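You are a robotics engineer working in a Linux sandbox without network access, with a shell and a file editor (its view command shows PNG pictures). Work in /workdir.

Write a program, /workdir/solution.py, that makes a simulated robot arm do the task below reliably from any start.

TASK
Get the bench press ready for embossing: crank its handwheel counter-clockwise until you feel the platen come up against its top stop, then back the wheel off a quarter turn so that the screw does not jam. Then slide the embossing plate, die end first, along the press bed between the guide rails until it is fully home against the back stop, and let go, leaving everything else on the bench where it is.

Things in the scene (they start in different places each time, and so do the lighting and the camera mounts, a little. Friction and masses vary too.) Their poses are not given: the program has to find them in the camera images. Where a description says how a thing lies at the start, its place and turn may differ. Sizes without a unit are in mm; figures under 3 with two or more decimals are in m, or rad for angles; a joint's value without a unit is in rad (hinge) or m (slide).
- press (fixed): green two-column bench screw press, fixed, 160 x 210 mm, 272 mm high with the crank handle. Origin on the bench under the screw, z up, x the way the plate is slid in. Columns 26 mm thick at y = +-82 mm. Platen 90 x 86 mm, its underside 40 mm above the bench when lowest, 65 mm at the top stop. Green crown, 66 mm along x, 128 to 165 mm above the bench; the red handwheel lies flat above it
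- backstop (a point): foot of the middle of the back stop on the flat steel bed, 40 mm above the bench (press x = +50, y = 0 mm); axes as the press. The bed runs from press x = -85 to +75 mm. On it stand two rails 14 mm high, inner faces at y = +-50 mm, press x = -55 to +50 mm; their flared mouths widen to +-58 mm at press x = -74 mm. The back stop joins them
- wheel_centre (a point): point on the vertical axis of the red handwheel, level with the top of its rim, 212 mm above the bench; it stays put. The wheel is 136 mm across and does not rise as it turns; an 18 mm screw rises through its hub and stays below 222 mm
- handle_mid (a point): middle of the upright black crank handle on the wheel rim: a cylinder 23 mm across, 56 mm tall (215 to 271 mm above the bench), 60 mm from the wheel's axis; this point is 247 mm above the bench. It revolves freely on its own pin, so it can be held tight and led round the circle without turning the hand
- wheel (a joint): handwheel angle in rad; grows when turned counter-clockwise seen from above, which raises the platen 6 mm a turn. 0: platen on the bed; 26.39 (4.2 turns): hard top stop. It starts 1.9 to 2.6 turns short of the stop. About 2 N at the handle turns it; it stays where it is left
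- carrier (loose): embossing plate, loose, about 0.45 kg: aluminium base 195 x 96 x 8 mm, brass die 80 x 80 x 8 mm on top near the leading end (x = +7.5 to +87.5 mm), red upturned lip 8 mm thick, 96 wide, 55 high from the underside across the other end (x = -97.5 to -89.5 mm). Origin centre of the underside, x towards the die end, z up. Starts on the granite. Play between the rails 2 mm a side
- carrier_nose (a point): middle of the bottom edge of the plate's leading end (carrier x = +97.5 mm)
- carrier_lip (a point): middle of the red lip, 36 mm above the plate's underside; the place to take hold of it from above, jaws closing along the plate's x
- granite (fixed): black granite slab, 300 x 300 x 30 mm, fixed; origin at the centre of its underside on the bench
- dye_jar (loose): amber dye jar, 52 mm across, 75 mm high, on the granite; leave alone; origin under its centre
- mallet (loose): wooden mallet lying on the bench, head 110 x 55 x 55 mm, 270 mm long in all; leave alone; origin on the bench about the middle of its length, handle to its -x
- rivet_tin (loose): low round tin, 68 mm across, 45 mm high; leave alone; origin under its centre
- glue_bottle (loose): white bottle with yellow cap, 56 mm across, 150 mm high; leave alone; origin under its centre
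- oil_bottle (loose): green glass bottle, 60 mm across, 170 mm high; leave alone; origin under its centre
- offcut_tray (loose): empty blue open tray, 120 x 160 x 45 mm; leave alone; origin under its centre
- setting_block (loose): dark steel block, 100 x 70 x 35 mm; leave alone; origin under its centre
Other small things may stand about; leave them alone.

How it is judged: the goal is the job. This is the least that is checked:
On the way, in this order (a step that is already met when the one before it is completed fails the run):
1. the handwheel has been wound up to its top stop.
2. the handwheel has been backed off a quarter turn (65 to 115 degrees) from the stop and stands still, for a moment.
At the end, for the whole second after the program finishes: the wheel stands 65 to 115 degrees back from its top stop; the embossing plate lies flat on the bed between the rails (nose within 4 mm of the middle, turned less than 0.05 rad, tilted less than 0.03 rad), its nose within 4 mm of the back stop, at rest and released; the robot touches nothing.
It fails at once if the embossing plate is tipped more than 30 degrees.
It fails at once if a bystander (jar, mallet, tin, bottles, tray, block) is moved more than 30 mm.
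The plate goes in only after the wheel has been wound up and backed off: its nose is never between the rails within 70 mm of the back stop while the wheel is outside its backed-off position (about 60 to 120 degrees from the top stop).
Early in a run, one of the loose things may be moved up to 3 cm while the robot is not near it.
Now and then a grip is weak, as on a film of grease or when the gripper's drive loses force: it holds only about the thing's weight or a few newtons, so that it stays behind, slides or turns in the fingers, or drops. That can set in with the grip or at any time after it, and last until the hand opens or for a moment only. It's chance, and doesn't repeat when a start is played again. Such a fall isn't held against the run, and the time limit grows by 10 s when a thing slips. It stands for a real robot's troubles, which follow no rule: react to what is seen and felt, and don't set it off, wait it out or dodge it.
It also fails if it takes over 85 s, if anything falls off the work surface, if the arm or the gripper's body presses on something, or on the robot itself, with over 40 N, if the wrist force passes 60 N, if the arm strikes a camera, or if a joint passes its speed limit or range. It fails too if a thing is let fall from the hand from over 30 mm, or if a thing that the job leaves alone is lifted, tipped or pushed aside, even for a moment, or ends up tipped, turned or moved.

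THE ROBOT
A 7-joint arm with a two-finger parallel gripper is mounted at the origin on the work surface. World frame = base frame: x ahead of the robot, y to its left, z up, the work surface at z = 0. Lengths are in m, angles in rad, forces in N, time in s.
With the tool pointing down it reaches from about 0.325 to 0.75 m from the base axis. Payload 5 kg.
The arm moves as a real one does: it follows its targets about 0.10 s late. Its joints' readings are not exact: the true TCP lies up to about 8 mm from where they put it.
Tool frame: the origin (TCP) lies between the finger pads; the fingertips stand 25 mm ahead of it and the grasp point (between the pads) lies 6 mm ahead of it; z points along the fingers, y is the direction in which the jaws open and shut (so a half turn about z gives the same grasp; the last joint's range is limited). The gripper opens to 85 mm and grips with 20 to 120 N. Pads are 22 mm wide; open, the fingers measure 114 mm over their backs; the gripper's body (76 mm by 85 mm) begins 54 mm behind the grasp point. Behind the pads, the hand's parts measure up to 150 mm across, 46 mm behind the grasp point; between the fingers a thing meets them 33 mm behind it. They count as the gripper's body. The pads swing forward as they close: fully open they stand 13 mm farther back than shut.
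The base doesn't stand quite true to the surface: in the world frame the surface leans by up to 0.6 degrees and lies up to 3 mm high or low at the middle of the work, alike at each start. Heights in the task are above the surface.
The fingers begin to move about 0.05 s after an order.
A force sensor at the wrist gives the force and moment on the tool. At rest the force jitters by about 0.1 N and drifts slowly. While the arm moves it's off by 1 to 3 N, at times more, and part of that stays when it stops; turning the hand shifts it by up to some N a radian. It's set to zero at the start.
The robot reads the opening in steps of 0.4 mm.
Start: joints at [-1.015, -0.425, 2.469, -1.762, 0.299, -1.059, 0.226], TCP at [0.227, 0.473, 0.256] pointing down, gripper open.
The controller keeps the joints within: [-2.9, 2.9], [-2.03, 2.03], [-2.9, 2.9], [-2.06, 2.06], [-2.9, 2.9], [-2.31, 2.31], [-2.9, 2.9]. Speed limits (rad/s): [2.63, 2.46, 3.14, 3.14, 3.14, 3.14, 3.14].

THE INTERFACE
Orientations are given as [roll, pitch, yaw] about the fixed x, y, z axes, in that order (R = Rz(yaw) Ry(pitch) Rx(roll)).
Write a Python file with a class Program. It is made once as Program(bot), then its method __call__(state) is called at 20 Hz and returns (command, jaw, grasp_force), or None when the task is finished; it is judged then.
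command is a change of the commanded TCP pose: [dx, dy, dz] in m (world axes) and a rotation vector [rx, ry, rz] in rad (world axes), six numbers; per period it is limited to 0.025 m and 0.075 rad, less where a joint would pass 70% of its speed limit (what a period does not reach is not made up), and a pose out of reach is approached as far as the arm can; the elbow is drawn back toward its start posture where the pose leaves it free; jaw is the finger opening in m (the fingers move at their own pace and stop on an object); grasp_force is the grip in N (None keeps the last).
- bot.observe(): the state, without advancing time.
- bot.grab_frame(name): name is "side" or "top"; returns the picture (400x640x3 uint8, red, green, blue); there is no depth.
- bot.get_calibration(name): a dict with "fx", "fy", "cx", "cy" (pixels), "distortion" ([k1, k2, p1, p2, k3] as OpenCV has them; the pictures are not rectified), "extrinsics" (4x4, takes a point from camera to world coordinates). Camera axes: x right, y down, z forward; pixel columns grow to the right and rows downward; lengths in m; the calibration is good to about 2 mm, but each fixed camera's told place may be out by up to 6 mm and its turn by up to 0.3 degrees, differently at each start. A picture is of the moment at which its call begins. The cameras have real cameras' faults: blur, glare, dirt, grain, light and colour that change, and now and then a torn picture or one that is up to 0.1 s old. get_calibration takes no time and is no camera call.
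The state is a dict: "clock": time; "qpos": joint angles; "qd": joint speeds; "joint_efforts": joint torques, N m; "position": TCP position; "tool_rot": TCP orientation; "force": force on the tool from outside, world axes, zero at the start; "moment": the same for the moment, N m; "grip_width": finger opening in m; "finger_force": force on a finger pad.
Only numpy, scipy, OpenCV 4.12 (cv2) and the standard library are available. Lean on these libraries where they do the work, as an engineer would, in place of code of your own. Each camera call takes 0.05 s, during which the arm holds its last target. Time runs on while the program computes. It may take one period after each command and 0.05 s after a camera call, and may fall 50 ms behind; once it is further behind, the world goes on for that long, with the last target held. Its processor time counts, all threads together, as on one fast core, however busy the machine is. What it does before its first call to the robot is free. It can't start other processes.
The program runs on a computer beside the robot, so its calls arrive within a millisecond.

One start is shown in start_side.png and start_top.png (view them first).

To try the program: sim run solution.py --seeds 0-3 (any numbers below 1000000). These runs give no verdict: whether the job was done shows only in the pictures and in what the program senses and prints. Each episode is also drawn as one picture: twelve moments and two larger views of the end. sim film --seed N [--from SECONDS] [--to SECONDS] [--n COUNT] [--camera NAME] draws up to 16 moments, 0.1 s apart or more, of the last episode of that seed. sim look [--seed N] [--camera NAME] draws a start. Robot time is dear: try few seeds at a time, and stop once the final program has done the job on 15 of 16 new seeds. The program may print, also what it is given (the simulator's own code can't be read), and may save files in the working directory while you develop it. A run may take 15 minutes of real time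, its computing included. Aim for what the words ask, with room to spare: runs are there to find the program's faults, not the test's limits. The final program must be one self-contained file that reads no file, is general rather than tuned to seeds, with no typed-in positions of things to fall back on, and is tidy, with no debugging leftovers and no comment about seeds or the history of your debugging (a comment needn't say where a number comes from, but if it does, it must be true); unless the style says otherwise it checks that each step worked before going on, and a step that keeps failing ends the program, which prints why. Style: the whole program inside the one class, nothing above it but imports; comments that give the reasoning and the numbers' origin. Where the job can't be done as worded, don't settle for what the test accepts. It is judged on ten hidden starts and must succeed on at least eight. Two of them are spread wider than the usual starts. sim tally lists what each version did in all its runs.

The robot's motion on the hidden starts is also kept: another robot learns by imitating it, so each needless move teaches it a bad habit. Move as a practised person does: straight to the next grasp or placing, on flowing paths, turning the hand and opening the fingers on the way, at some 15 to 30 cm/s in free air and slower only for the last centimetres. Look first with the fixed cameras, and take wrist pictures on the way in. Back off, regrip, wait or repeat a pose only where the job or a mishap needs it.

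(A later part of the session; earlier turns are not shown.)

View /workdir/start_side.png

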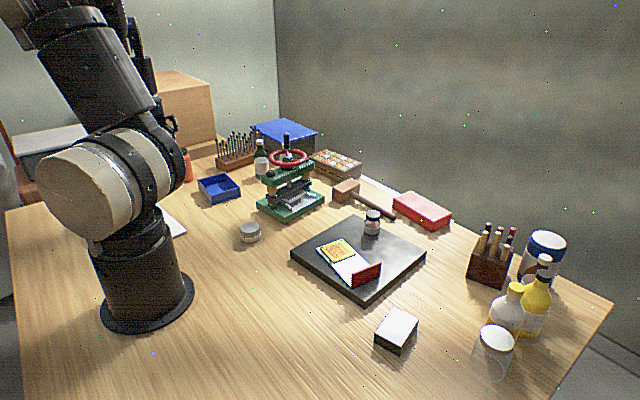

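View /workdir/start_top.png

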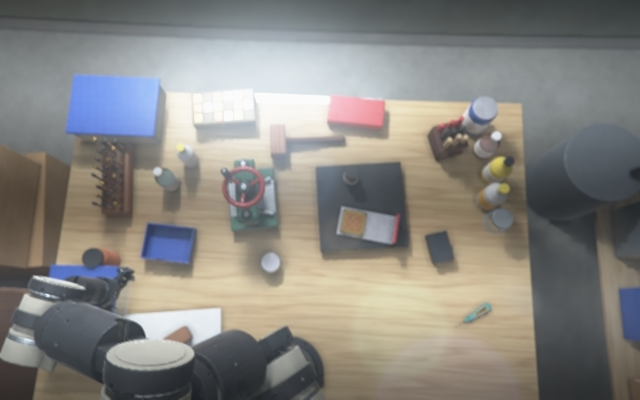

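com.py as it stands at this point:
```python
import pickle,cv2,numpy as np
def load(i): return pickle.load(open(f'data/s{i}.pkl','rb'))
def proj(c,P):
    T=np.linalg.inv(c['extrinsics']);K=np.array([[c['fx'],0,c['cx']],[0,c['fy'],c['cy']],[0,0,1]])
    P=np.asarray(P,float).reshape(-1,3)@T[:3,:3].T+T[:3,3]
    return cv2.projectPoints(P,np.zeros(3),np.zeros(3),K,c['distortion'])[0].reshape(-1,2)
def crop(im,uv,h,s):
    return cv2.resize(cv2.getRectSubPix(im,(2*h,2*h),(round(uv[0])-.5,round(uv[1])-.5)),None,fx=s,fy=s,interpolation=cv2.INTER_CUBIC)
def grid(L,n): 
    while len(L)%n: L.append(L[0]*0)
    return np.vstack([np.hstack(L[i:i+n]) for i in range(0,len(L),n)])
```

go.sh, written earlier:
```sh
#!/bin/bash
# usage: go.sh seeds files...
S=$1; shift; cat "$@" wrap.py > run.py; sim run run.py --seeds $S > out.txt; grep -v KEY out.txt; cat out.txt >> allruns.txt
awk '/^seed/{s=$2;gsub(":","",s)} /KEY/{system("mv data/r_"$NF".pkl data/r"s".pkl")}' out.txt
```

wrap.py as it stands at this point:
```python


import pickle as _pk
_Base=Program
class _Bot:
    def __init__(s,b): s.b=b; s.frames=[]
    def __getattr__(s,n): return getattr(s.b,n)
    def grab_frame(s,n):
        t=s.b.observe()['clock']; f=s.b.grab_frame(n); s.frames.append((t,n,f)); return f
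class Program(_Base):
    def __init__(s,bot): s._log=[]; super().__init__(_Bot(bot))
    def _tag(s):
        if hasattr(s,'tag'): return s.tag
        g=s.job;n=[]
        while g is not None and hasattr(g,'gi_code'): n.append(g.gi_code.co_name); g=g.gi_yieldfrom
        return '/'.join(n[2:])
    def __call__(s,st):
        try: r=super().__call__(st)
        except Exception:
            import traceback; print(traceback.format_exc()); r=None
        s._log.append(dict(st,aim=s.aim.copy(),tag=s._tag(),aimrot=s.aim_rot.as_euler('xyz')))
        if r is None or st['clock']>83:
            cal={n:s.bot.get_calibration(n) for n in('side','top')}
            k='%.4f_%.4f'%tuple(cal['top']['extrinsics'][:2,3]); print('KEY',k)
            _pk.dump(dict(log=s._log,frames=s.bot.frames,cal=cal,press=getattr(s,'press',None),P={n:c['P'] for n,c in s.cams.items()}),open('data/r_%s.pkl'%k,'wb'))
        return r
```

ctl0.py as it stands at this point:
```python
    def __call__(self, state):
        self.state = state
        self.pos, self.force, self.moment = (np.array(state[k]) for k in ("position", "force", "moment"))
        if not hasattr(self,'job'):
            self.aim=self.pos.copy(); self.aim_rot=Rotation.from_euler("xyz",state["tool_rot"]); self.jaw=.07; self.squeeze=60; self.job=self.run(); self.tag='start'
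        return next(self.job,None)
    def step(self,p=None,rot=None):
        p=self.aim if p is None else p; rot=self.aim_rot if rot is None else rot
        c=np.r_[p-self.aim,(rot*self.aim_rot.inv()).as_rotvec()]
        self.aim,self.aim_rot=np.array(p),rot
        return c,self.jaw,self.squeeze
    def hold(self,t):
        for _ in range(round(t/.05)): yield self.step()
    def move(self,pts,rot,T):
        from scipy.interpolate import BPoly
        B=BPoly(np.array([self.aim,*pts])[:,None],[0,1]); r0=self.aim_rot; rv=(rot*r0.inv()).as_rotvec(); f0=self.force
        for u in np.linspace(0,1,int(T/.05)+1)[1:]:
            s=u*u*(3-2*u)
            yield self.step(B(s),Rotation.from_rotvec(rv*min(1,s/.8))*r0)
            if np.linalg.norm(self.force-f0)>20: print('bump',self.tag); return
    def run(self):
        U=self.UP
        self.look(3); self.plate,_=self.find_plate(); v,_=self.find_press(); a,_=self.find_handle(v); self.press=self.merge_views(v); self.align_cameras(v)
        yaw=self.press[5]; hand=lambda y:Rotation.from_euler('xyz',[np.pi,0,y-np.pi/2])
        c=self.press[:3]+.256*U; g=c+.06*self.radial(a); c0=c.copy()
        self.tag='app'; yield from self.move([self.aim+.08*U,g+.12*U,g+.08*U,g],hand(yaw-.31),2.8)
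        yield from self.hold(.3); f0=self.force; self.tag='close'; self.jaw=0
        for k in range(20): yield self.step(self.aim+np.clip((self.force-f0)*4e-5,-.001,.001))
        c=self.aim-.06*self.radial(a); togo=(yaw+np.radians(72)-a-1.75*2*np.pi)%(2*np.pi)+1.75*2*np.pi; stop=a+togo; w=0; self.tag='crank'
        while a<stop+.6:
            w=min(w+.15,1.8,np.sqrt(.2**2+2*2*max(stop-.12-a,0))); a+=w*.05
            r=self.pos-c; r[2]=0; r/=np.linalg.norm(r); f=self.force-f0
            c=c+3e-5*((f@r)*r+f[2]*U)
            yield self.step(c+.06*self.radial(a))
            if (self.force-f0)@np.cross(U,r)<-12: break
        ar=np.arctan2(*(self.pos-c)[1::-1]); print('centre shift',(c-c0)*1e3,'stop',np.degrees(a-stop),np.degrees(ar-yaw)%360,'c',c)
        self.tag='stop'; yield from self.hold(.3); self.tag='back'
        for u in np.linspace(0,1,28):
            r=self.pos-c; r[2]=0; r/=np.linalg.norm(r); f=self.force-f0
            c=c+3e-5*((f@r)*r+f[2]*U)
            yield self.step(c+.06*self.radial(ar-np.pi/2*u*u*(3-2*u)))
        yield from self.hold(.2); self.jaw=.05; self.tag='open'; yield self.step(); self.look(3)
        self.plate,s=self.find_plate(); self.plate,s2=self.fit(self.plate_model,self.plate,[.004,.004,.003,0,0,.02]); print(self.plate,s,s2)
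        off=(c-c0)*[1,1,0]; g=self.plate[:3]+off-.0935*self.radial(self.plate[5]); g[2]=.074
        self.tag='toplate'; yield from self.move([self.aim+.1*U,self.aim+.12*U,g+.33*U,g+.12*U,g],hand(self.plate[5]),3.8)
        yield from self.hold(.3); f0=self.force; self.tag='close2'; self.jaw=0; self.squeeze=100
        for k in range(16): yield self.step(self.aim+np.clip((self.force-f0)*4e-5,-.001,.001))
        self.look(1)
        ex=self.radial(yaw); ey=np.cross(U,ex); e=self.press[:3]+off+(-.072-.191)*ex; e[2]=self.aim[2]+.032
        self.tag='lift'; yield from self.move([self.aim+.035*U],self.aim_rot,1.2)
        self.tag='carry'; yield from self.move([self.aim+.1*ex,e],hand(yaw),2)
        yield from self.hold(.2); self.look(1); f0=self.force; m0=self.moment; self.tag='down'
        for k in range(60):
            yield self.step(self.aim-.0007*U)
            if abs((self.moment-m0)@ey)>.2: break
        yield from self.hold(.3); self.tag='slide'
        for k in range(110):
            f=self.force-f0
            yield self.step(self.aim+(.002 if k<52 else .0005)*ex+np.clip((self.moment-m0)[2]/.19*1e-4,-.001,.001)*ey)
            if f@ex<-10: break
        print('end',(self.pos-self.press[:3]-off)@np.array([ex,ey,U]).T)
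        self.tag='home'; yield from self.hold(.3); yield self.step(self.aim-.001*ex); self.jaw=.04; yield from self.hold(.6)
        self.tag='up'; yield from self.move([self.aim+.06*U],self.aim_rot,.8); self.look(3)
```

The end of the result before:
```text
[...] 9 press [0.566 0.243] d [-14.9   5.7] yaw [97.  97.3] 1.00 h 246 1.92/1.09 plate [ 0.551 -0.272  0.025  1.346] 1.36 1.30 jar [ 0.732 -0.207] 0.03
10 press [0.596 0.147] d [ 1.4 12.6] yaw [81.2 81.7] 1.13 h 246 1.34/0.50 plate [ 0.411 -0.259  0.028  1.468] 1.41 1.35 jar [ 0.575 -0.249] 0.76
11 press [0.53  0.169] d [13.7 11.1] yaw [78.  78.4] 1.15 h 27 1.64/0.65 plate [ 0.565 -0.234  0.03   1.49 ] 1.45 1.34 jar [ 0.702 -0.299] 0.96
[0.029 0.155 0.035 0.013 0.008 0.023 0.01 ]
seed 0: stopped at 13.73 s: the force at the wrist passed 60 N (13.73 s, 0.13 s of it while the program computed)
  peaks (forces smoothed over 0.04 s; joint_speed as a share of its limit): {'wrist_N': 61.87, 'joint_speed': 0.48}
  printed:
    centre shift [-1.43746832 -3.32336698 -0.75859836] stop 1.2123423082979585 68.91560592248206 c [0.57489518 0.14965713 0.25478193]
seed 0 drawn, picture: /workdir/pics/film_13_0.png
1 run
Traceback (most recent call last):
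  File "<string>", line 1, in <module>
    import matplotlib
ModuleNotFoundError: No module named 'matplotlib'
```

```bash
cd /workdir; cat > wrap.py <<'E'


import pickle as _pk
_Base=Program
class _Bot:
    def __init__(s,b):
        s.b=b; cal={n:b.get_calibration(n) for n in('side','top')}
        k='%.4f_%.4f'%tuple(cal['top']['extrinsics'][:2,3]); print('KEY',k)
        s.f=open('data/r_%s.pkl'%k,'wb'); s.put('cal',cal)
    def put(s,*a): _pk.dump(a,s.f); s.f.flush()
    def __getattr__(s,n): return getattr(s.b,n)
    def grab_frame(s,n):
        t=s.b.observe()['clock']; f=s.b.grab_frame(n); s.put('frame',(t,n,f)); return f
class Program(_Base):
    def __init__(s,bot): super().__init__(_Bot(bot))
    def _tag(s):
        if hasattr(s,'tag'): return s.tag
        g=s.job;n=[]
        while g is not None and hasattr(g,'gi_code'): n.append(g.gi_code.co_name); g=g.gi_yieldfrom
        return '/'.join(n[2:])
    def __call__(s,st):
        try: r=super().__call__(st)
        except Exception:
            import traceback; print(traceback.format_exc()); r=None
        s.bot.put('log',dict(st,aim=s.aim.copy(),tag=s._tag(),aimrot=s.aim_rot.as_euler('xyz'),press=getattr(s,'press',None)))
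        return r
E
cat >> com.py <<'E'
def run(i):
    d={'cal':[],'frame':[],'log':[]};f=open(f'data/r{i}.pkl','rb')
    while 1:
        try:k,v=pickle.load(f)
        except EOFError:break
        d[k].append(v)
    d['cal']=d['cal'][0];return d
E
cat > lg.py <<'E'
from com import *
import sys
from scipy.spatial.transform import Rotation as R
L=run(sys.argv[1])['log'];t0,t1,n=map(float,sys.argv[2:5])
P=L[-1]['press'];Q=R.from_euler('z',P[5]).as_matrix()
f=lambda v,fm:' '.join(fm%x for x in v)
for l in [l for l in L if t0<=l['clock']<=t1][::int(n)]:
    print('%5.2f'%l['clock'],l['tag'][-22:],'p',f((l['position']-P[:3])@Q*1e3,'%.1f'),'e',f((l['aim']-l['position'])@Q*1e3,'%.1f'),'F',f(l['force']@Q,'%.1f'),'M',f(l['moment']@Q,'%.2f'),'w %.1f %.0f'%(l['grip_width']*1e3,l['finger_force']))
E
cat > pl.py <<'E'
from com import *
import sys
from scipy.spatial.transform import Rotation as R
ims=[]
for sd in sys.argv[1].split(','):
  L=run(sd)['log'];t0,t1=map(float,sys.argv[2:4]);L=[l for l in L if t0<=l['clock']<=t1]
  P=L[-1]['press'];Q=R.from_euler('z',P[5]).as_matrix();t=np.array([l['clock'] for l in L]);X=(t-t[0])/(t[-1]-t[0])*1700+50
  for k,rng,g in(('force',20,5),('moment',1,.25)):
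    H=260;im=np.full((H,1760,3),255,np.uint8);V=np.array([l[k] for l in L])@Q
    for y in np.arange(-rng,rng,g):
        Y=int(H/2-y/rng*H/2);cv2.line(im,(0,Y),(1760,Y),(215,)*3);cv2.putText(im,'%g'%y,(0,Y),0,.4,(0,0,0))
    for s in range(int(t[0])+1,int(t[-1])+1): cv2.putText(im,str(s),(int(np.interp(s,t,X)),H-4),0,.4,(0,0,0))
    n=0
    for i in range(1,len(L)):
        if L[i]['tag']!=L[i-1]['tag']:
            n+=1;cv2.line(im,(int(X[i]),0),(int(X[i]),H),(170,)*3)
            if k=='force':cv2.putText(im,L[i]['tag'].split('/')[-1],(int(X[i]),10+n%3*11),0,.4,(0,0,0))
    for j,c in enumerate([(0,0,255),(0,160,0),(255,0,0)]): cv2.polylines(im,[np.c_[X,H/2-V[:,j]/rng*H/2].astype(np.int32)],False,c,1,cv2.LINE_AA)
    im[-1]=0;ims.append(im)
cv2.imwrite('pics/plot.png',np.vstack(ims))
E
sed -i "s/np.sqrt(.2\*\*2+2\*2\*max(stop-.12-a,0))/np.sqrt(.15**2+2*2*max(stop-.2-a,0))/; s/<-12: break/<-8: break/; s/self.tag='stop'; yield from/self.tag='stop'; yield self.step(c+.06*self.radial(ar)); yield from/" ctl0.py; ./go.sh 0 vis.py ctl0.py; python3 pl.py 0 0 60; python3 lg.py 0 0 16 3
```

View /workdir/pics/plot.png

```text
seed 0: stopped at 14.27 s: the force at the wrist passed 60 N (14.27 s, 0.26 s of it while the program computed)
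  peaks (forces smoothed over 0.04 s; joint_speed as a share of its limit): {'wrist_N': 61.05, 'joint_speed': 0.48}
  printed:
    centre shift [-2.04079446 -2.85931588  0.14146044] stop -0.8141221669275848 69.01684898539992 c [0.57429186 0.15012118 0.25568198]
seed 0 drawn, picture: /workdir/pics/film_14_0.png
1 run
 0.00 app p 235.6 410.8 256.5 e -0.0 -0.0 0.3 F 0.0 0.0 0.0 M -0.00 0.00 -0.00 w 85.3 0
 0.71 app p 235.4 410.3 256.8 e -0.1 -0.1 4.5 F -0.2 0.5 -0.2 M 0.01 0.00 0.00 w 73.3 0
 0.86 app p 234.9 408.8 261.4 e -1.3 -2.9 8.8 F -0.7 -0.5 -0.4 M -0.01 -0.01 0.00 w 69.9 0
 1.01 app p 233.5 405.3 270.9 e -5.2 -12.0 11.6 F 0.7 -0.1 -0.6 M 0.02 -0.00 -0.01 w 69.9 0
 1.16 app p 228.4 393.6 283.2 e -10.4 -25.4 13.3 F 0.5 -0.1 -0.3 M 0.02 -0.02 -0.01 w 69.9 0
 1.31 app p 218.5 369.8 297.4 e -16.7 -40.4 13.2 F 0.4 2.2 -0.8 M 0.04 -0.02 -0.00 w 69.9 0
 1.46 app p 203.1 331.4 312.2 e -22.4 -52.8 11.2 F -0.1 -0.1 -0.9 M 0.02 -0.00 0.00 w 69.9 0
 1.61 app p 182.9 280.5 326.0 e -26.4 -60.3 7.5 F 2.0 -0.1 1.3 M -0.01 0.00 -0.00 w 69.9 0
 1.76 app p 158.9 221.2 336.8 e -27.4 -61.1 2.8 F 0.6 -0.4 -1.0 M -0.03 0.01 -0.00 w 69.9 0
 1.91 app p 132.7 159.2 342.7 e -24.3 -54.5 -1.6 F -1.0 -2.5 0.6 M -0.07 0.03 -0.01 w 69.9 0
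 2.06 app p 107.9 102.1 343.0 e -18.8 -43.9 -5.1 F -0.8 -2.3 0.5 M -0.07 0.05 -0.01 w 69.9 0
 2.21 app p 87.2 55.1 338.5 e -12.4 -31.6 -8.2 F -2.2 -0.5 0.3 M -0.09 0.04 -0.02 w 69.9 0
 2.36 app p 72.1 20.5 329.9 e -6.9 -20.0 -10.9 F -1.5 -1.7 -0.3 M -0.11 0.06 -0.02 w 69.9 0
 2.51 app p 62.3 -1.5 318.4 e -2.7 -11.2 -12.8 F -3.0 -1.4 -0.8 M -0.09 0.09 -0.02 w 69.9 0
 2.66 app p 57.3 -14.3 304.5 e -0.2 -4.7 -13.3 F -2.7 -2.3 -0.3 M -0.08 0.12 -0.03 w 69.9 0
 2.81 app p 58.5 -18.3 290.5 e -2.3 -2.9 -12.9 F -1.8 -2.1 -0.5 M -0.07 0.06 -0.02 w 69.9 0
 2.96 app p 57.7 -20.6 279.4 e -1.8 -1.1 -13.1 F -1.9 -1.8 0.5 M -0.08 0.07 -0.03 w 69.9 0
 3.11 app p 57.2 -21.2 267.4 e -1.3 -0.7 -8.6 F -1.1 -2.3 -0.3 M -0.07 0.06 -0.02 w 69.9 0
 3.26 app p 56.7 -21.2 258.5 e -0.8 -0.6 -2.5 F -1.7 -2.1 -0.2 M -0.07 0.05 -0.02 w 69.9 0
 3.41 app p 56.2 -21.5 255.6 e -0.3 -0.3 0.4 F -2.1 -1.6 -0.2 M -0.06 0.07 -0.02 w 69.9 0
 3.56 app p 56.2 -21.9 256.5 e -0.3 0.1 -0.5 F -2.0 -1.8 -0.1 M -0.07 0.06 -0.02 w 69.9 0
 3.71 close p 56.3 -21.9 256.9 e -0.4 0.1 -0.9 F -2.0 -1.7 -0.4 M -0.08 0.07 -0.02 w 64.3 0
 3.86 close p 56.2 -21.8 256.4 e -0.3 -0.0 -0.4 F -2.0 -1.8 -0.2 M -0.07 0.07 -0.03 w 41.9 0
 4.01 close p 56.4 -22.0 256.2 e -0.5 0.2 0.4 F 0.6 0.5 14.7 M 0.27 -0.71 -0.02 w 21.7 63
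 4.16 close p 56.4 -21.8 256.5 e -0.1 -0.3 -0.6 F 0.9 -6.0 -13.1 M -1.04 -1.03 -0.03 w 21.7 60
 4.31 close p 56.5 -21.8 256.3 e 0.1 -0.4 -0.1 F -0.7 0.6 10.0 M 0.27 -0.62 -0.03 w 21.7 62
 4.46 close p 56.3 -22.3 256.4 e 0.3 0.3 0.8 F -1.7 -0.6 2.5 M 0.01 -0.50 -0.02 w 21.7 62
 4.61 crank p 56.5 -21.9 256.7 e 0.1 0.2 -1.1 F -5.5 -2.7 -19.4 M -0.52 0.23 -0.01 w 21.7 60
 4.76 crank p 56.5 -22.0 256.2 e 1.2 4.2 -0.1 F -3.2 1.8 21.8 M 0.54 -0.21 -0.02 w 21.7 64
 4.91 crank p 57.0 -19.8 256.5 e 3.0 9.6 0.0 F 5.6 -9.5 -7.7 M -1.45 -1.82 -0.05 w 21.7 61
 5.06 crank p 59.4 -11.1 256.3 e 1.9 12.9 -0.4 F 1.2 -6.4 -0.7 M -0.99 -1.09 -0.03 w 21.7 61
 5.21 crank p 60.4 0.8 256.0 e -1.8 16.5 1.2 F -0.4 -6.3 11.2 M -0.84 -0.88 -0.02 w 21.7 63
 5.36 crank p 57.9 17.5 256.1 e -6.1 14.4 0.1 F -3.2 -5.4 -23.0 M -1.02 -0.23 -0.00 w 21.7 60
 5.51 crank p 51.0 32.5 255.7 e -10.1 11.4 -1.3 F -6.0 -7.1 -12.2 M -1.29 0.17 -0.00 w 21.7 61
 5.66 crank p 41.2 43.9 255.3 e -13.9 9.0 -0.6 F 0.8 -4.4 4.7 M -0.58 -0.75 -0.03 w 21.7 63
 5.81 crank p 27.7 53.2 255.2 e -15.8 4.6 -1.2 F -0.5 -5.9 -14.0 M -0.90 -0.59 -0.01 w 21.7 61
 5.96 crank p 12.8 58.3 254.9 e -17.1 0.2 -1.7 F 1.6 -1.5 -2.3 M -0.07 -0.83 -0.03 w 21.7 62
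 6.11 crank p -2.9 59.2 254.6 e -17.2 -3.7 -0.3 F 1.1 5.0 12.0 M 1.10 -0.76 -0.02 w 21.7 63
 6.26 crank p -18.5 56.3 254.9 e -15.9 -8.1 -1.6 F 1.0 -1.4 -22.6 M -0.40 -0.93 -0.04 w 21.7 60
 6.41 crank p -34.3 47.9 254.4 e -11.9 -10.7 -1.4 F -2.9 5.5 22.6 M 1.16 -0.17 -0.01 w 21.7 64
 6.56 crank p -47.7 34.8 254.7 e -7.3 -10.9 1.0 F 0.1 -0.6 7.5 M -0.08 -1.09 -0.03 w 21.7 64
 6.71 crank p -54.9 22.5 255.3 e -3.6 -14.7 -2.8 F 8.8 -2.7 -35.2 M -0.38 -2.20 -0.06 w 21.7 61
 6.86 crank p -59.2 4.9 254.7 e 1.0 -13.2 0.1 F 2.5 -0.0 49.8 M 0.52 -1.37 -0.03 w 21.7 70
 7.01 crank p -58.8 -11.2 255.5 e 5.8 -12.6 1.2 F 9.4 2.7 -3.6 M 0.62 -2.57 -0.06 w 21.7 65
 7.16 crank p -54.6 -24.9 255.8 e 10.4 -12.6 -0.6 F 2.4 3.5 -8.0 M 0.63 -1.18 -0.04 w 21.7 64
 7.31 crank p -45.5 -39.8 255.7 e 13.7 -8.4 1.3 F 5.6 7.3 27.3 M 1.64 -1.90 -0.05 w 21.7 68
 7.46 crank p -34.1 -50.0 256.3 e 16.9 -5.4 1.5 F -1.9 2.7 -4.7 M 0.48 -0.50 -0.02 w 21.7 65
 7.61 crank p -20.1 -57.3 256.5 e 18.7 -1.6 0.9 F -3.7 2.1 1.4 M 0.44 -0.36 -0.01 w 21.7 65
 7.76 crank p -4.6 -60.7 256.5 e 19.5 3.3 2.3 F -3.0 8.8 18.0 M 1.71 -0.40 -0.02 w 21.7 67
 7.91 crank p 10.4 -59.9 256.9 e 19.9 7.8 2.0 F -4.2 -1.9 -8.3 M -0.41 -0.15 -0.00 w 21.7 65
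 8.06 crank p 27.5 -54.0 257.1 e 16.4 10.4 0.3 F -1.8 -6.8 -17.3 M -1.22 -0.54 -0.01 w 21.7 64
 8.21 crank p 42.2 -43.9 256.6 e 11.9 12.9 1.5 F -10.6 6.3 25.6 M 1.14 1.15 0.02 w 21.7 68
 8.36 crank p 52.5 -30.6 256.8 e 7.8 14.8 2.0 F -11.6 -1.1 -10.1 M -0.23 0.89 0.03 w 21.7 65
 8.51 crank p 59.0 -14.5 256.7 e 3.5 14.8 0.2 F -10.9 -1.3 -18.0 M -0.46 1.25 0.04 w 21.7 63
 8.66 crank p 60.7 0.7 256.2 e -0.8 15.9 0.4 F -14.6 -5.7 0.9 M -0.86 1.55 0.05 w 21.7 65
 8.81 crank p 58.3 16.8 256.1 e -5.1 14.8 0.1 F -11.9 -8.3 -11.8 M -1.41 1.35 0.04 w 21.7 64
 8.96 crank p 51.6 31.7 255.8 e -9.2 12.4 -0.8 F -12.5 -11.0 -11.3 M -1.98 1.31 0.03 w 21.7 64
 9.11 crank p 41.7 43.6 255.4 e -12.8 9.7 -0.9 F -8.0 -11.9 -3.6 M -2.12 0.68 0.02 w 21.7 65
 9.26 crank p 28.7 52.9 255.3 e -15.4 5.8 -1.3 F -5.2 -14.3 -9.9 M -2.45 0.26 -0.00 w 21.7 64
 9.41 crank p 14.1 58.2 255.0 e -17.1 1.6 -1.6 F -1.3 -11.0 -2.5 M -1.91 -0.40 -0.03 w 21.7 65
 9.56 crank p -1.2 59.6 254.8 e -17.9 -2.8 -1.4 F 1.0 -9.3 -1.1 M -1.46 -0.74 -0.04 w 21.7 65
 9.71 crank p -16.1 57.1 254.8 e -17.6 -7.5 -1.9 F 2.6 -6.3 -8.0 M -1.08 -0.99 -0.04 w 21.7 64
 9.86 crank p -31.7 49.9 254.5 e -14.5 -10.4 -1.0 F 0.2 -0.0 19.6 M 0.10 -0.72 -0.04 w 21.7 66
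10.01 crank p -45.4 38.0 254.9 e -9.9 -12.0 -1.2 F 7.3 -6.3 -15.9 M -1.13 -1.87 -0.06 w 21.7 64
10.16 crank p -53.6 25.2 254.9 e -6.6 -14.8 -2.3 F 6.1 -0.4 0.3 M -0.04 -1.59 -0.04 w 21.7 64
10.31 crank p -59.0 8.1 254.9 e -1.9 -14.0 0.2 F 7.2 -1.2 28.3 M 0.12 -2.20 -0.06 w 21.7 68
10.46 crank p -59.4 -6.8 255.5 e 2.8 -14.9 -0.5 F 9.9 2.3 -12.2 M 0.49 -2.47 -0.07 w 21.7 64
10.61 crank p -55.7 -22.4 255.6 e 7.1 -13.5 -0.5 F 5.9 4.3 11.3 M 0.99 -2.04 -0.06 w 21.7 66
10.76 crank p -47.8 -36.9 255.9 e 10.8 -10.5 1.0 F 5.2 7.8 15.8 M 1.50 -1.95 -0.06 w 21.7 67
10.91 crank p -37.2 -47.7 256.3 e 14.3 -8.0 0.5 F -1.1 3.7 -5.3 M 0.84 -0.81 -0.03 w 21.7 65
11.06 crank p -23.5 -56.1 256.4 e 16.2 -3.9 0.9 F -0.7 6.9 10.8 M 1.45 -0.75 -0.03 w 21.7 66
11.21 crank p -8.3 -60.3 256.6 e 17.4 0.7 1.6 F -2.5 8.1 6.5 M 1.45 -0.37 -0.02 w 21.7 66
11.36 crank p 6.6 -60.5 256.9 e 18.2 5.2 1.3 F -6.0 1.2 -4.1 M 0.20 -0.03 -0.00 w 21.7 65
11.51 crank p 22.9 -56.2 257.0 e 16.0 8.8 0.5 F -4.7 -4.3 -9.5 M -0.70 -0.09 0.00 w 21.7 65
11.66 crank p 38.8 -46.7 256.9 e 11.4 10.9 0.1 F -7.6 -1.7 0.1 M -0.19 0.38 0.01 w 21.7 65
11.81 crank p 50.5 -34.0 256.7 e 6.9 12.9 1.3 F -13.5 2.3 2.5 M 0.41 1.54 0.04 w 21.7 66
11.96 crank p 57.7 -18.9 256.8 e 3.0 13.8 -0.0 F -11.1 -2.8 -18.5 M -0.43 1.17 0.03 w 21.7 64
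12.11 crank p 60.6 -3.2 256.4 e -1.3 14.4 -0.4 F -14.1 -4.4 -2.7 M -0.72 1.75 0.06 w 21.7 65
12.26 crank p 59.3 12.6 256.1 e -5.5 13.8 -0.4 F -11.5 -7.0 -5.9 M -1.26 1.55 0.04 w 21.7 65
12.41 crank p 53.8 27.8 256.0 e -8.0 9.7 -1.6 F -14.1 -10.5 -20.0 M -2.05 1.94 0.04 w 21.7 63
12.56 crank p 46.5 38.6 255.6 e -8.9 6.1 -2.5 F -10.2 -12.2 -7.1 M -2.16 1.42 0.02 w 21.7 64
12.71 crank p 39.6 45.3 255.3 e -8.7 3.7 -1.7 F -4.8 -8.3 7.0 M -1.32 0.29 -0.01 w 21.7 66
12.86 crank p 33.2 50.1 255.3 e -6.7 1.3 -1.8 F -3.2 -7.2 -5.8 M -1.25 0.04 -0.03 w 21.7 65
13.01 crank p 29.0 52.4 255.2 e -4.4 -0.3 -1.8 F -0.9 -4.0 1.9 M -0.53 -0.42 -0.03 w 21.7 65
13.16 crank p 27.3 53.1 254.9 e -3.6 0.2 0.1 F 4.7 5.3 24.1 M 1.24 -1.46 -0.05 w 21.7 67
13.31 crank p 25.8 54.0 255.3 e -3.1 0.2 0.1 F 0.6 -3.4 -13.0 M -0.53 -0.81 -0.04 w 21.7 64
13.46 crank p 23.4 55.1 255.2 e -2.0 -0.5 -1.6 F -0.2 -2.7 -12.1 M -0.50 -0.72 -0.03 w 21.7 63
13.61 crank p 23.0 55.0 254.8 e -2.4 1.1 0.6 F 5.9 9.9 29.4 M 2.05 -1.79 -0.05 w 21.7 68
13.76 crank p 21.1 56.1 255.4 e -1.8 0.6 -0.4 F -1.0 -8.7 -27.9 M -1.54 -0.57 -0.01 w 21.7 62
13.91 crank p 19.4 56.6 255.1 e -1.6 -0.1 -2.3 F -0.8 -4.2 -6.1 M -0.69 -0.62 -0.03 w 21.7 64
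14.06 crank p 19.3 56.4 254.6 e -2.4 1.3 0.9 F 4.7 7.7 40.1 M 1.72 -1.54 -0.04 w 21.7 69
14.21 stop p 18.2 57.2 255.5 e 0.1 0.2 0.6 F 13.1 -18.9 -42.7 M -3.43 -3.14 -0.09 w 21.7 61
```

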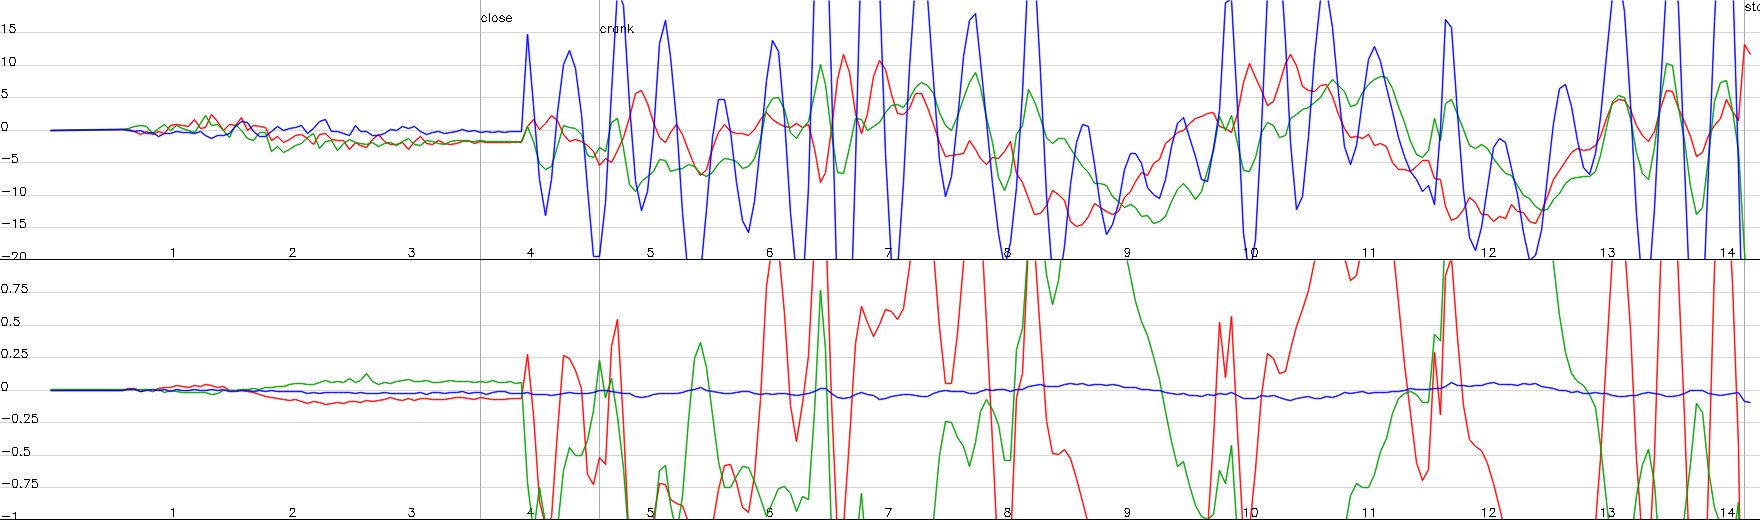

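```bash
cd /workdir; python3 - <<'E'
s=open('ctl0.py').read()
s=s.replace("(self.force-f0)*4e-5","(self.force-f0)*[2e-5,2e-5,4e-6]").replace("self.squeeze=60","self.squeeze=30")
s=s.replace("c=c+3e-5*((f@r)*r+f[2]*U)","c=c+1e-5*(f@r)*r+3e-6*f[2]*U; R+=1.2e-5*(f@r)").replace("step(c+.06*","step(c+R*").replace("w=0;","w=0; R=.06;")
open('ctl0.py','w').write(s)
E
./go.sh 0 vis.py ctl0.py; python3 pl.py 0 0 60; python3 lg.py 0 13.4 60 3
```

View /workdir/pics/plot.png

```text
seed 0: ran (29.31 s, 0.16 s of it while the program computed)
  peaks (forces smoothed over 0.04 s; joint_speed as a share of its limit): {'wrist_N': 49.95, 'joint_speed': 0.48}
  printed:
    centre shift [ 0.05454334  3.20520387 -1.28034344] stop 4.772216335598153 74.9465104933628 c [0.57638719 0.1561857  0.25426018]
    [ 0.54298985 -0.23704456  0.02555312  0.          0.          1.30364171] 1.3984395 1.3362362
    bump carry
    end [-0.26496056 -0.00623036  0.10761857]
seed 0 drawn, picture: /workdir/pics/film_15_0.png
1 run
13.41 crank p 28.6 52.7 255.1 e -1.4 0.9 -0.5 F -0.1 -3.8 -1.1 M -0.54 -0.70 -0.02 w 22.4 36
13.56 crank p 27.3 53.4 255.0 e -1.4 0.7 -0.4 F -0.2 -4.0 -0.1 M -0.62 -0.67 -0.02 w 22.4 36
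13.71 crank p 26.2 53.9 255.0 e -1.5 0.6 -0.3 F 0.1 -3.2 3.3 M -0.44 -0.76 -0.02 w 22.4 36
13.86 crank p 25.0 54.5 255.0 e -1.5 0.5 -0.3 F 0.4 -2.8 3.6 M -0.39 -0.80 -0.03 w 22.4 36
14.01 crank p 23.7 55.0 254.9 e -1.4 0.4 -0.2 F 0.5 -2.6 3.0 M -0.37 -0.82 -0.02 w 22.4 36
14.16 crank p 22.5 55.5 254.9 e -1.4 0.3 -0.2 F 0.9 -2.4 2.2 M -0.31 -0.84 -0.03 w 22.4 36
14.31 crank p 21.2 56.0 254.9 e -1.4 0.3 -0.2 F 0.9 -2.0 1.3 M -0.25 -0.87 -0.02 w 22.4 36
14.46 crank p 20.0 56.4 254.9 e -1.4 0.2 -0.2 F 0.7 -1.8 0.1 M -0.19 -0.89 -0.04 w 22.4 36
14.61 crank p 18.7 56.8 254.9 e -1.4 0.2 -0.2 F 0.7 -1.5 -1.0 M -0.14 -0.90 -0.03 w 22.4 36
14.76 stop p 18.3 57.0 255.0 e -0.0 -0.1 -0.3 F 8.0 -5.1 -6.6 M -0.80 -2.15 -0.08 w 22.1 35
14.91 stop p 18.4 56.9 255.0 e -0.1 -0.1 -0.3 F 2.3 -4.4 -11.4 M -0.68 -1.07 -0.05 w 22.1 34
15.06 stop p 18.5 56.9 254.9 e -0.2 -0.1 -0.2 F 0.7 -1.6 0.5 M -0.14 -0.84 -0.03 w 22.4 36
15.21 back p 18.5 56.9 254.9 e 1.2 -0.4 -0.2 F 0.1 -1.8 -3.6 M -0.22 -0.80 -0.02 w 22.4 35
15.36 back p 19.4 56.6 255.2 e 6.5 -2.7 -0.6 F -6.6 -4.3 -25.6 M -0.69 0.41 -0.02 w 22.1 33
15.51 back p 26.1 54.0 255.3 e 9.5 -5.5 -0.9 F -6.7 -3.4 -21.2 M -0.56 0.50 -0.01 w 22.1 33
15.66 back p 36.6 47.8 255.2 e 9.2 -8.5 -1.0 F -6.7 -4.1 -1.9 M -0.37 0.50 -0.01 w 22.4 35
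15.81 back p 46.9 38.1 255.3 e 7.2 -11.2 -1.0 F -6.7 -1.9 12.3 M -0.11 0.57 -0.00 w 22.4 36
15.96 back p 55.0 25.2 255.4 e 4.0 -12.2 -0.9 F -5.8 -0.7 24.4 M 0.21 0.45 -0.01 w 22.4 38
16.11 back p 59.5 10.9 255.6 e 0.7 -10.7 -0.8 F -4.3 0.3 36.3 M 0.46 0.10 -0.01 w 22.4 39
16.26 back p 60.4 -2.3 255.8 e -1.2 -7.2 -0.7 F -2.6 0.2 38.6 M 0.49 -0.29 -0.02 w 22.4 39
16.41 back p 59.3 -12.0 256.0 e -1.1 -2.3 -0.5 F -0.9 0.0 36.1 M 0.33 -0.65 -0.03 w 22.4 39
16.56 back p 58.1 -16.8 256.1 e 0.1 2.1 -0.5 F 0.8 -1.3 30.5 M 0.10 -0.91 -0.04 w 22.4 39
16.71 open p 58.1 -16.8 256.2 e 0.0 2.1 -0.6 F -3.4 -4.0 20.4 M -0.44 -0.03 -0.01 w 22.4 38
17.16 toplate p 58.1 -15.0 255.7 e 0.0 0.4 2.2 F -1.7 -1.8 0.3 M -0.08 0.07 -0.03 w 50.1 0
17.31 toplate p 57.7 -14.3 257.7 e 0.4 -0.4 6.7 F -2.1 -1.4 -0.4 M -0.07 0.06 -0.03 w 50.1 0
17.46 toplate p 58.7 -14.0 264.7 e -0.9 -0.7 9.6 F -1.8 -1.8 -0.8 M -0.07 0.06 -0.03 w 50.1 0
17.61 toplate p 58.7 -14.1 275.2 e -2.1 -0.7 11.2 F -1.0 -1.9 -0.6 M -0.07 0.06 -0.02 w 50.1 0
17.76 toplate p 57.6 -14.2 287.6 e -4.6 -0.8 12.2 F -1.8 -1.3 -0.6 M -0.07 0.05 -0.01 w 50.1 0
17.91 toplate p 53.3 -14.7 300.7 e -8.2 -0.8 12.6 F -0.9 -1.8 -0.4 M -0.07 0.05 -0.02 w 50.1 0
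18.06 toplate p 44.7 -15.5 314.0 e -14.1 -1.0 12.2 F -1.4 -1.4 -0.0 M -0.07 0.03 -0.02 w 50.1 0
18.21 toplate p 30.2 -16.8 327.2 e -23.0 -1.1 10.1 F -2.0 -1.3 -0.5 M -0.06 0.02 -0.02 w 50.1 0
18.36 toplate p 5.9 -18.1 338.0 e -32.1 -1.9 7.6 F -1.3 -2.0 1.7 M -0.06 0.02 -0.02 w 50.1 0
18.51 toplate p -28.1 -19.7 346.6 e -41.6 -3.1 3.7 F -1.1 -1.3 -0.4 M -0.06 0.03 -0.03 w 50.1 0
18.66 toplate p -71.6 -22.3 351.6 e -50.4 -3.7 -1.3 F -1.1 -2.3 -0.5 M -0.06 0.03 -0.02 w 50.1 0
18.81 toplate p -123.5 -25.6 352.3 e -56.6 -4.1 -7.4 F 1.5 -2.2 0.8 M -0.08 0.03 -0.02 w 50.1 0
18.96 toplate p -181.4 -29.4 347.6 e -58.9 -4.1 -14.0 F -0.1 -1.8 0.3 M -0.07 0.04 -0.02 w 50.1 0
19.11 toplate p -242.7 -33.7 336.9 e -55.7 -3.5 -20.8 F -3.0 -1.0 0.2 M -0.08 0.06 -0.02 w 50.1 0
19.26 toplate p -301.3 -37.5 319.7 e -49.3 -3.0 -26.6 F -2.4 0.3 -0.0 M -0.07 0.07 -0.02 w 50.1 0
19.41 toplate p -354.3 -40.6 295.9 e -39.9 -2.6 -30.5 F -2.3 -1.6 -1.2 M -0.07 0.09 -0.02 w 50.1 0
19.56 toplate p -398.4 -42.9 267.2 e -29.2 -2.5 -32.5 F -2.8 -2.4 -0.5 M -0.07 0.07 -0.03 w 50.1 0
19.71 toplate p -431.7 -44.4 236.3 e -19.2 -2.4 -33.5 F -2.6 -1.6 -0.1 M -0.07 0.09 -0.02 w 50.1 0
19.86 toplate p -454.4 -45.7 204.9 e -11.1 -2.0 -33.2 F -2.9 -1.3 -1.0 M -0.06 0.07 -0.01 w 50.1 0
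20.01 toplate p -468.1 -46.8 173.0 e -5.3 -1.4 -29.8 F -1.5 -2.0 -0.7 M -0.08 0.07 -0.02 w 50.1 0
20.16 toplate p -474.9 -47.0 143.0 e -2.0 -1.4 -24.1 F -2.9 -2.1 0.1 M -0.07 0.06 -0.03 w 50.1 0
20.31 toplate p -478.3 -47.1 118.5 e 0.1 -1.4 -18.9 F -0.8 -2.0 -0.7 M -0.08 0.06 -0.03 w 50.1 0
20.46 toplate p -479.3 -47.3 99.6 e 0.8 -1.3 -13.9 F -1.3 -1.4 -0.3 M -0.07 0.05 -0.03 w 50.1 0
20.61 toplate p -479.0 -47.8 86.0 e 0.5 -0.7 -8.7 F -1.1 -2.4 -0.6 M -0.08 0.04 -0.02 w 50.1 0
20.76 toplate p -478.8 -47.9 77.7 e 0.2 -0.6 -3.2 F -1.4 -1.4 -0.7 M -0.07 0.04 -0.02 w 50.1 0
20.91 toplate p -478.7 -47.9 74.9 e 0.2 -0.6 -0.5 F -1.5 -1.7 -0.3 M -0.06 0.05 -0.02 w 50.1 0
21.06 toplate p -478.5 -48.4 75.4 e -0.0 -0.2 -0.9 F -1.5 -1.8 0.1 M -0.07 0.04 -0.02 w 50.1 0
21.21 close2 p -478.4 -48.7 75.6 e -0.1 0.2 -1.1 F -1.4 -1.8 0.0 M -0.07 0.04 -0.02 w 44.1 0
21.36 close2 p -478.5 -48.7 75.3 e -0.1 0.1 -0.9 F -1.3 -1.7 0.3 M -0.07 0.05 -0.02 w 21.7 0
21.51 close2 p -478.6 -49.0 75.3 e 0.2 0.5 -0.6 F 0.4 -2.4 2.5 M -0.14 -1.23 -0.17 w 6.7 97
21.66 close2 p -478.4 -49.0 75.3 e -0.1 0.6 -0.6 F -2.9 -2.3 2.9 M -0.08 -0.65 -0.10 w 6.7 97
21.81 close2 p -478.3 -49.1 75.2 e -0.3 0.6 -0.5 F -2.2 -3.1 2.5 M -0.29 -0.56 -0.18 w 6.7 98
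22.06 lift p -478.4 -49.1 75.1 e -0.2 0.6 0.4 F -1.0 -2.7 4.8 M -0.27 -0.88 -0.16 w 7.5 50
22.21 lift p -478.2 -48.6 75.4 e -0.4 0.1 3.6 F -1.1 -3.2 0.5 M -0.37 -0.71 -0.25 w 7.5 49
22.36 lift p -478.4 -48.0 78.5 e -0.2 -0.5 6.0 F -0.8 -1.6 -3.8 M -0.09 0.23 -0.05 w 7.5 48
22.51 lift p -478.5 -47.9 84.8 e -0.1 -0.6 6.3 F -1.8 -1.6 -2.6 M -0.07 0.14 -0.01 w 7.5 38
22.66 lift p -478.3 -48.2 92.0 e -0.3 -0.3 5.8 F -1.7 -1.3 -3.2 M -0.03 0.20 0.00 w 7.1 48
22.81 lift p -478.2 -48.5 98.7 e -0.3 0.0 5.1 F -1.2 -1.6 -3.3 M -0.06 0.09 -0.00 w 6.7 48
22.96 lift p -478.2 -48.5 104.5 e -0.4 0.0 3.6 F -1.0 -1.2 -3.3 M -0.07 0.01 -0.01 w 6.4 49
23.11 lift p -478.2 -48.6 108.7 e -0.4 0.1 1.1 F -1.2 -1.5 -2.7 M -0.07 0.00 -0.01 w 6.0 49
23.26 carry p -478.2 -48.7 110.2 e 2.8 0.2 -0.4 F -2.0 -1.4 -2.6 M -0.04 0.18 -0.00 w 5.6 49
23.41 carry p -475.7 -48.0 109.9 e 9.3 -0.3 -0.2 F -2.3 -1.9 -2.6 M -0.10 0.19 -0.05 w 5.6 49
23.56 carry p -466.3 -47.6 109.5 e 13.9 -0.1 0.2 F -2.0 -2.6 -2.9 M -0.10 0.20 -0.04 w 5.6 49
23.71 carry p -451.0 -47.5 109.9 e 16.5 1.3 -0.3 F -2.6 -1.1 -2.0 M -0.10 0.17 -0.03 w 5.6 49
23.86 carry p -432.5 -46.2 110.1 e 19.1 2.6 -0.6 F -1.5 -2.5 -2.3 M -0.10 0.20 -0.04 w 3.0 98
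24.01 carry p -411.5 -43.5 109.8 e 21.3 3.8 -0.6 F -2.0 -1.6 -1.9 M -0.11 0.19 -0.04 w 3.0 99
24.16 carry p -388.2 -39.5 109.4 e 22.4 5.0 -0.5 F -1.9 -1.8 -0.8 M -0.12 0.19 -0.05 w 3.0 99
24.31 carry p -364.1 -34.4 109.5 e 22.8 6.4 -1.0 F -3.0 -2.8 -0.2 M -0.13 0.29 -0.05 w 3.0 99
24.46 carry p -339.0 -28.2 109.2 e 21.2 7.2 -1.2 F -3.3 -1.5 1.5 M -0.16 0.33 -0.05 w 3.0 99
24.61 carry p -315.4 -21.3 109.1 e 18.6 7.5 -1.5 F -3.1 -3.2 5.4 M -0.20 0.45 -0.06 w 3.0 100
24.76 carry p -294.3 -14.4 109.0 e 15.0 7.0 -1.8 F -4.6 -2.0 11.8 M -0.26 0.72 -0.05 w 3.0 101
24.91 carry p -277.0 -8.4 109.0 e 2.5 2.9 -1.9 F -3.1 -2.2 23.0 M -0.37 0.83 -0.06 w 3.0 104
25.06 down p -269.3 -6.1 108.6 e -5.3 0.6 -2.2 F -1.0 -2.4 10.1 M -0.29 0.31 -0.02 w 3.0 102
25.31 down p -273.3 -6.8 108.0 e -1.3 1.3 -1.5 F -0.6 -2.9 36.6 M -0.34 0.08 0.02 w 3.0 105
25.46 down p -273.7 -6.9 107.9 e -0.9 1.4 -1.5 F -1.1 -1.8 38.5 M -0.16 0.25 0.00 w 3.0 106
25.61 slide p -272.9 -6.8 108.0 e 4.3 1.3 -1.6 F -1.7 -1.0 35.9 M 0.07 0.31 0.02 w 3.0 106
25.76 slide p -269.3 -6.2 108.2 e 6.8 0.8 -1.8 F -4.7 6.8 52.7 M 1.44 1.16 0.04 w 3.0 110
25.91 slide p -262.5 -6.1 107.6 e 5.9 0.7 -1.2 F -23.5 -3.7 18.7 M -0.56 4.80 -0.02 w 3.0 104
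26.06 home p -261.7 -6.0 107.8 e 5.1 0.7 -1.4 F -43.4 -5.8 17.9 M -0.96 8.59 -0.03 w 3.0 104
26.21 home p -261.5 -6.0 107.8 e 5.0 0.6 -1.4 F -47.5 -6.6 19.3 M -1.08 9.42 -0.03 w 3.0 105
26.36 home p -261.6 -6.0 107.9 e 4.1 0.7 -1.5 F -43.1 -6.4 17.0 M -1.06 8.53 -0.03 w 3.0 104
26.51 home p -257.4 -4.7 106.8 e -0.2 -0.6 -0.4 F -0.6 -1.7 0.1 M -0.05 0.01 -0.02 w 23.9 0
26.66 home p -256.3 -5.0 106.7 e -1.3 -0.4 -0.3 F -1.0 -1.6 0.1 M -0.07 0.04 -0.02 w 40.0 0
26.81 home p -257.0 -5.4 106.7 e -0.6 0.0 -0.3 F -1.6 -1.7 -0.1 M -0.07 0.05 -0.02 w 40.0 0
26.96 up p -257.1 -5.7 106.8 e -0.4 0.3 2.2 F -1.5 -1.8 -0.0 M -0.07 0.05 -0.01 w 40.0 0
27.11 up p -257.9 -5.5 109.0 e 0.4 0.1 11.3 F -0.8 -2.6 -0.8 M -0.08 0.03 -0.03 w 40.0 0
27.26 up p -259.2 -4.3 120.3 e 1.7 -1.1 16.1 F -1.3 -2.1 -0.9 M -0.07 0.05 -0.02 w 40.0 0
27.41 up p -257.4 -5.5 138.3 e -0.2 0.2 14.2 F -1.5 -1.7 -0.1 M -0.07 0.04 -0.02 w 40.0 0
27.56 up p -256.2 -5.9 154.8 e -1.4 0.6 9.0 F -1.1 -1.8 -0.1 M -0.06 0.04 -0.01 w 40.0 0
27.71 up p -256.3 -5.9 165.3 e -1.3 0.5 1.1 F -1.2 -1.5 0.6 M -0.07 0.04 -0.02 w 40.0 0
```

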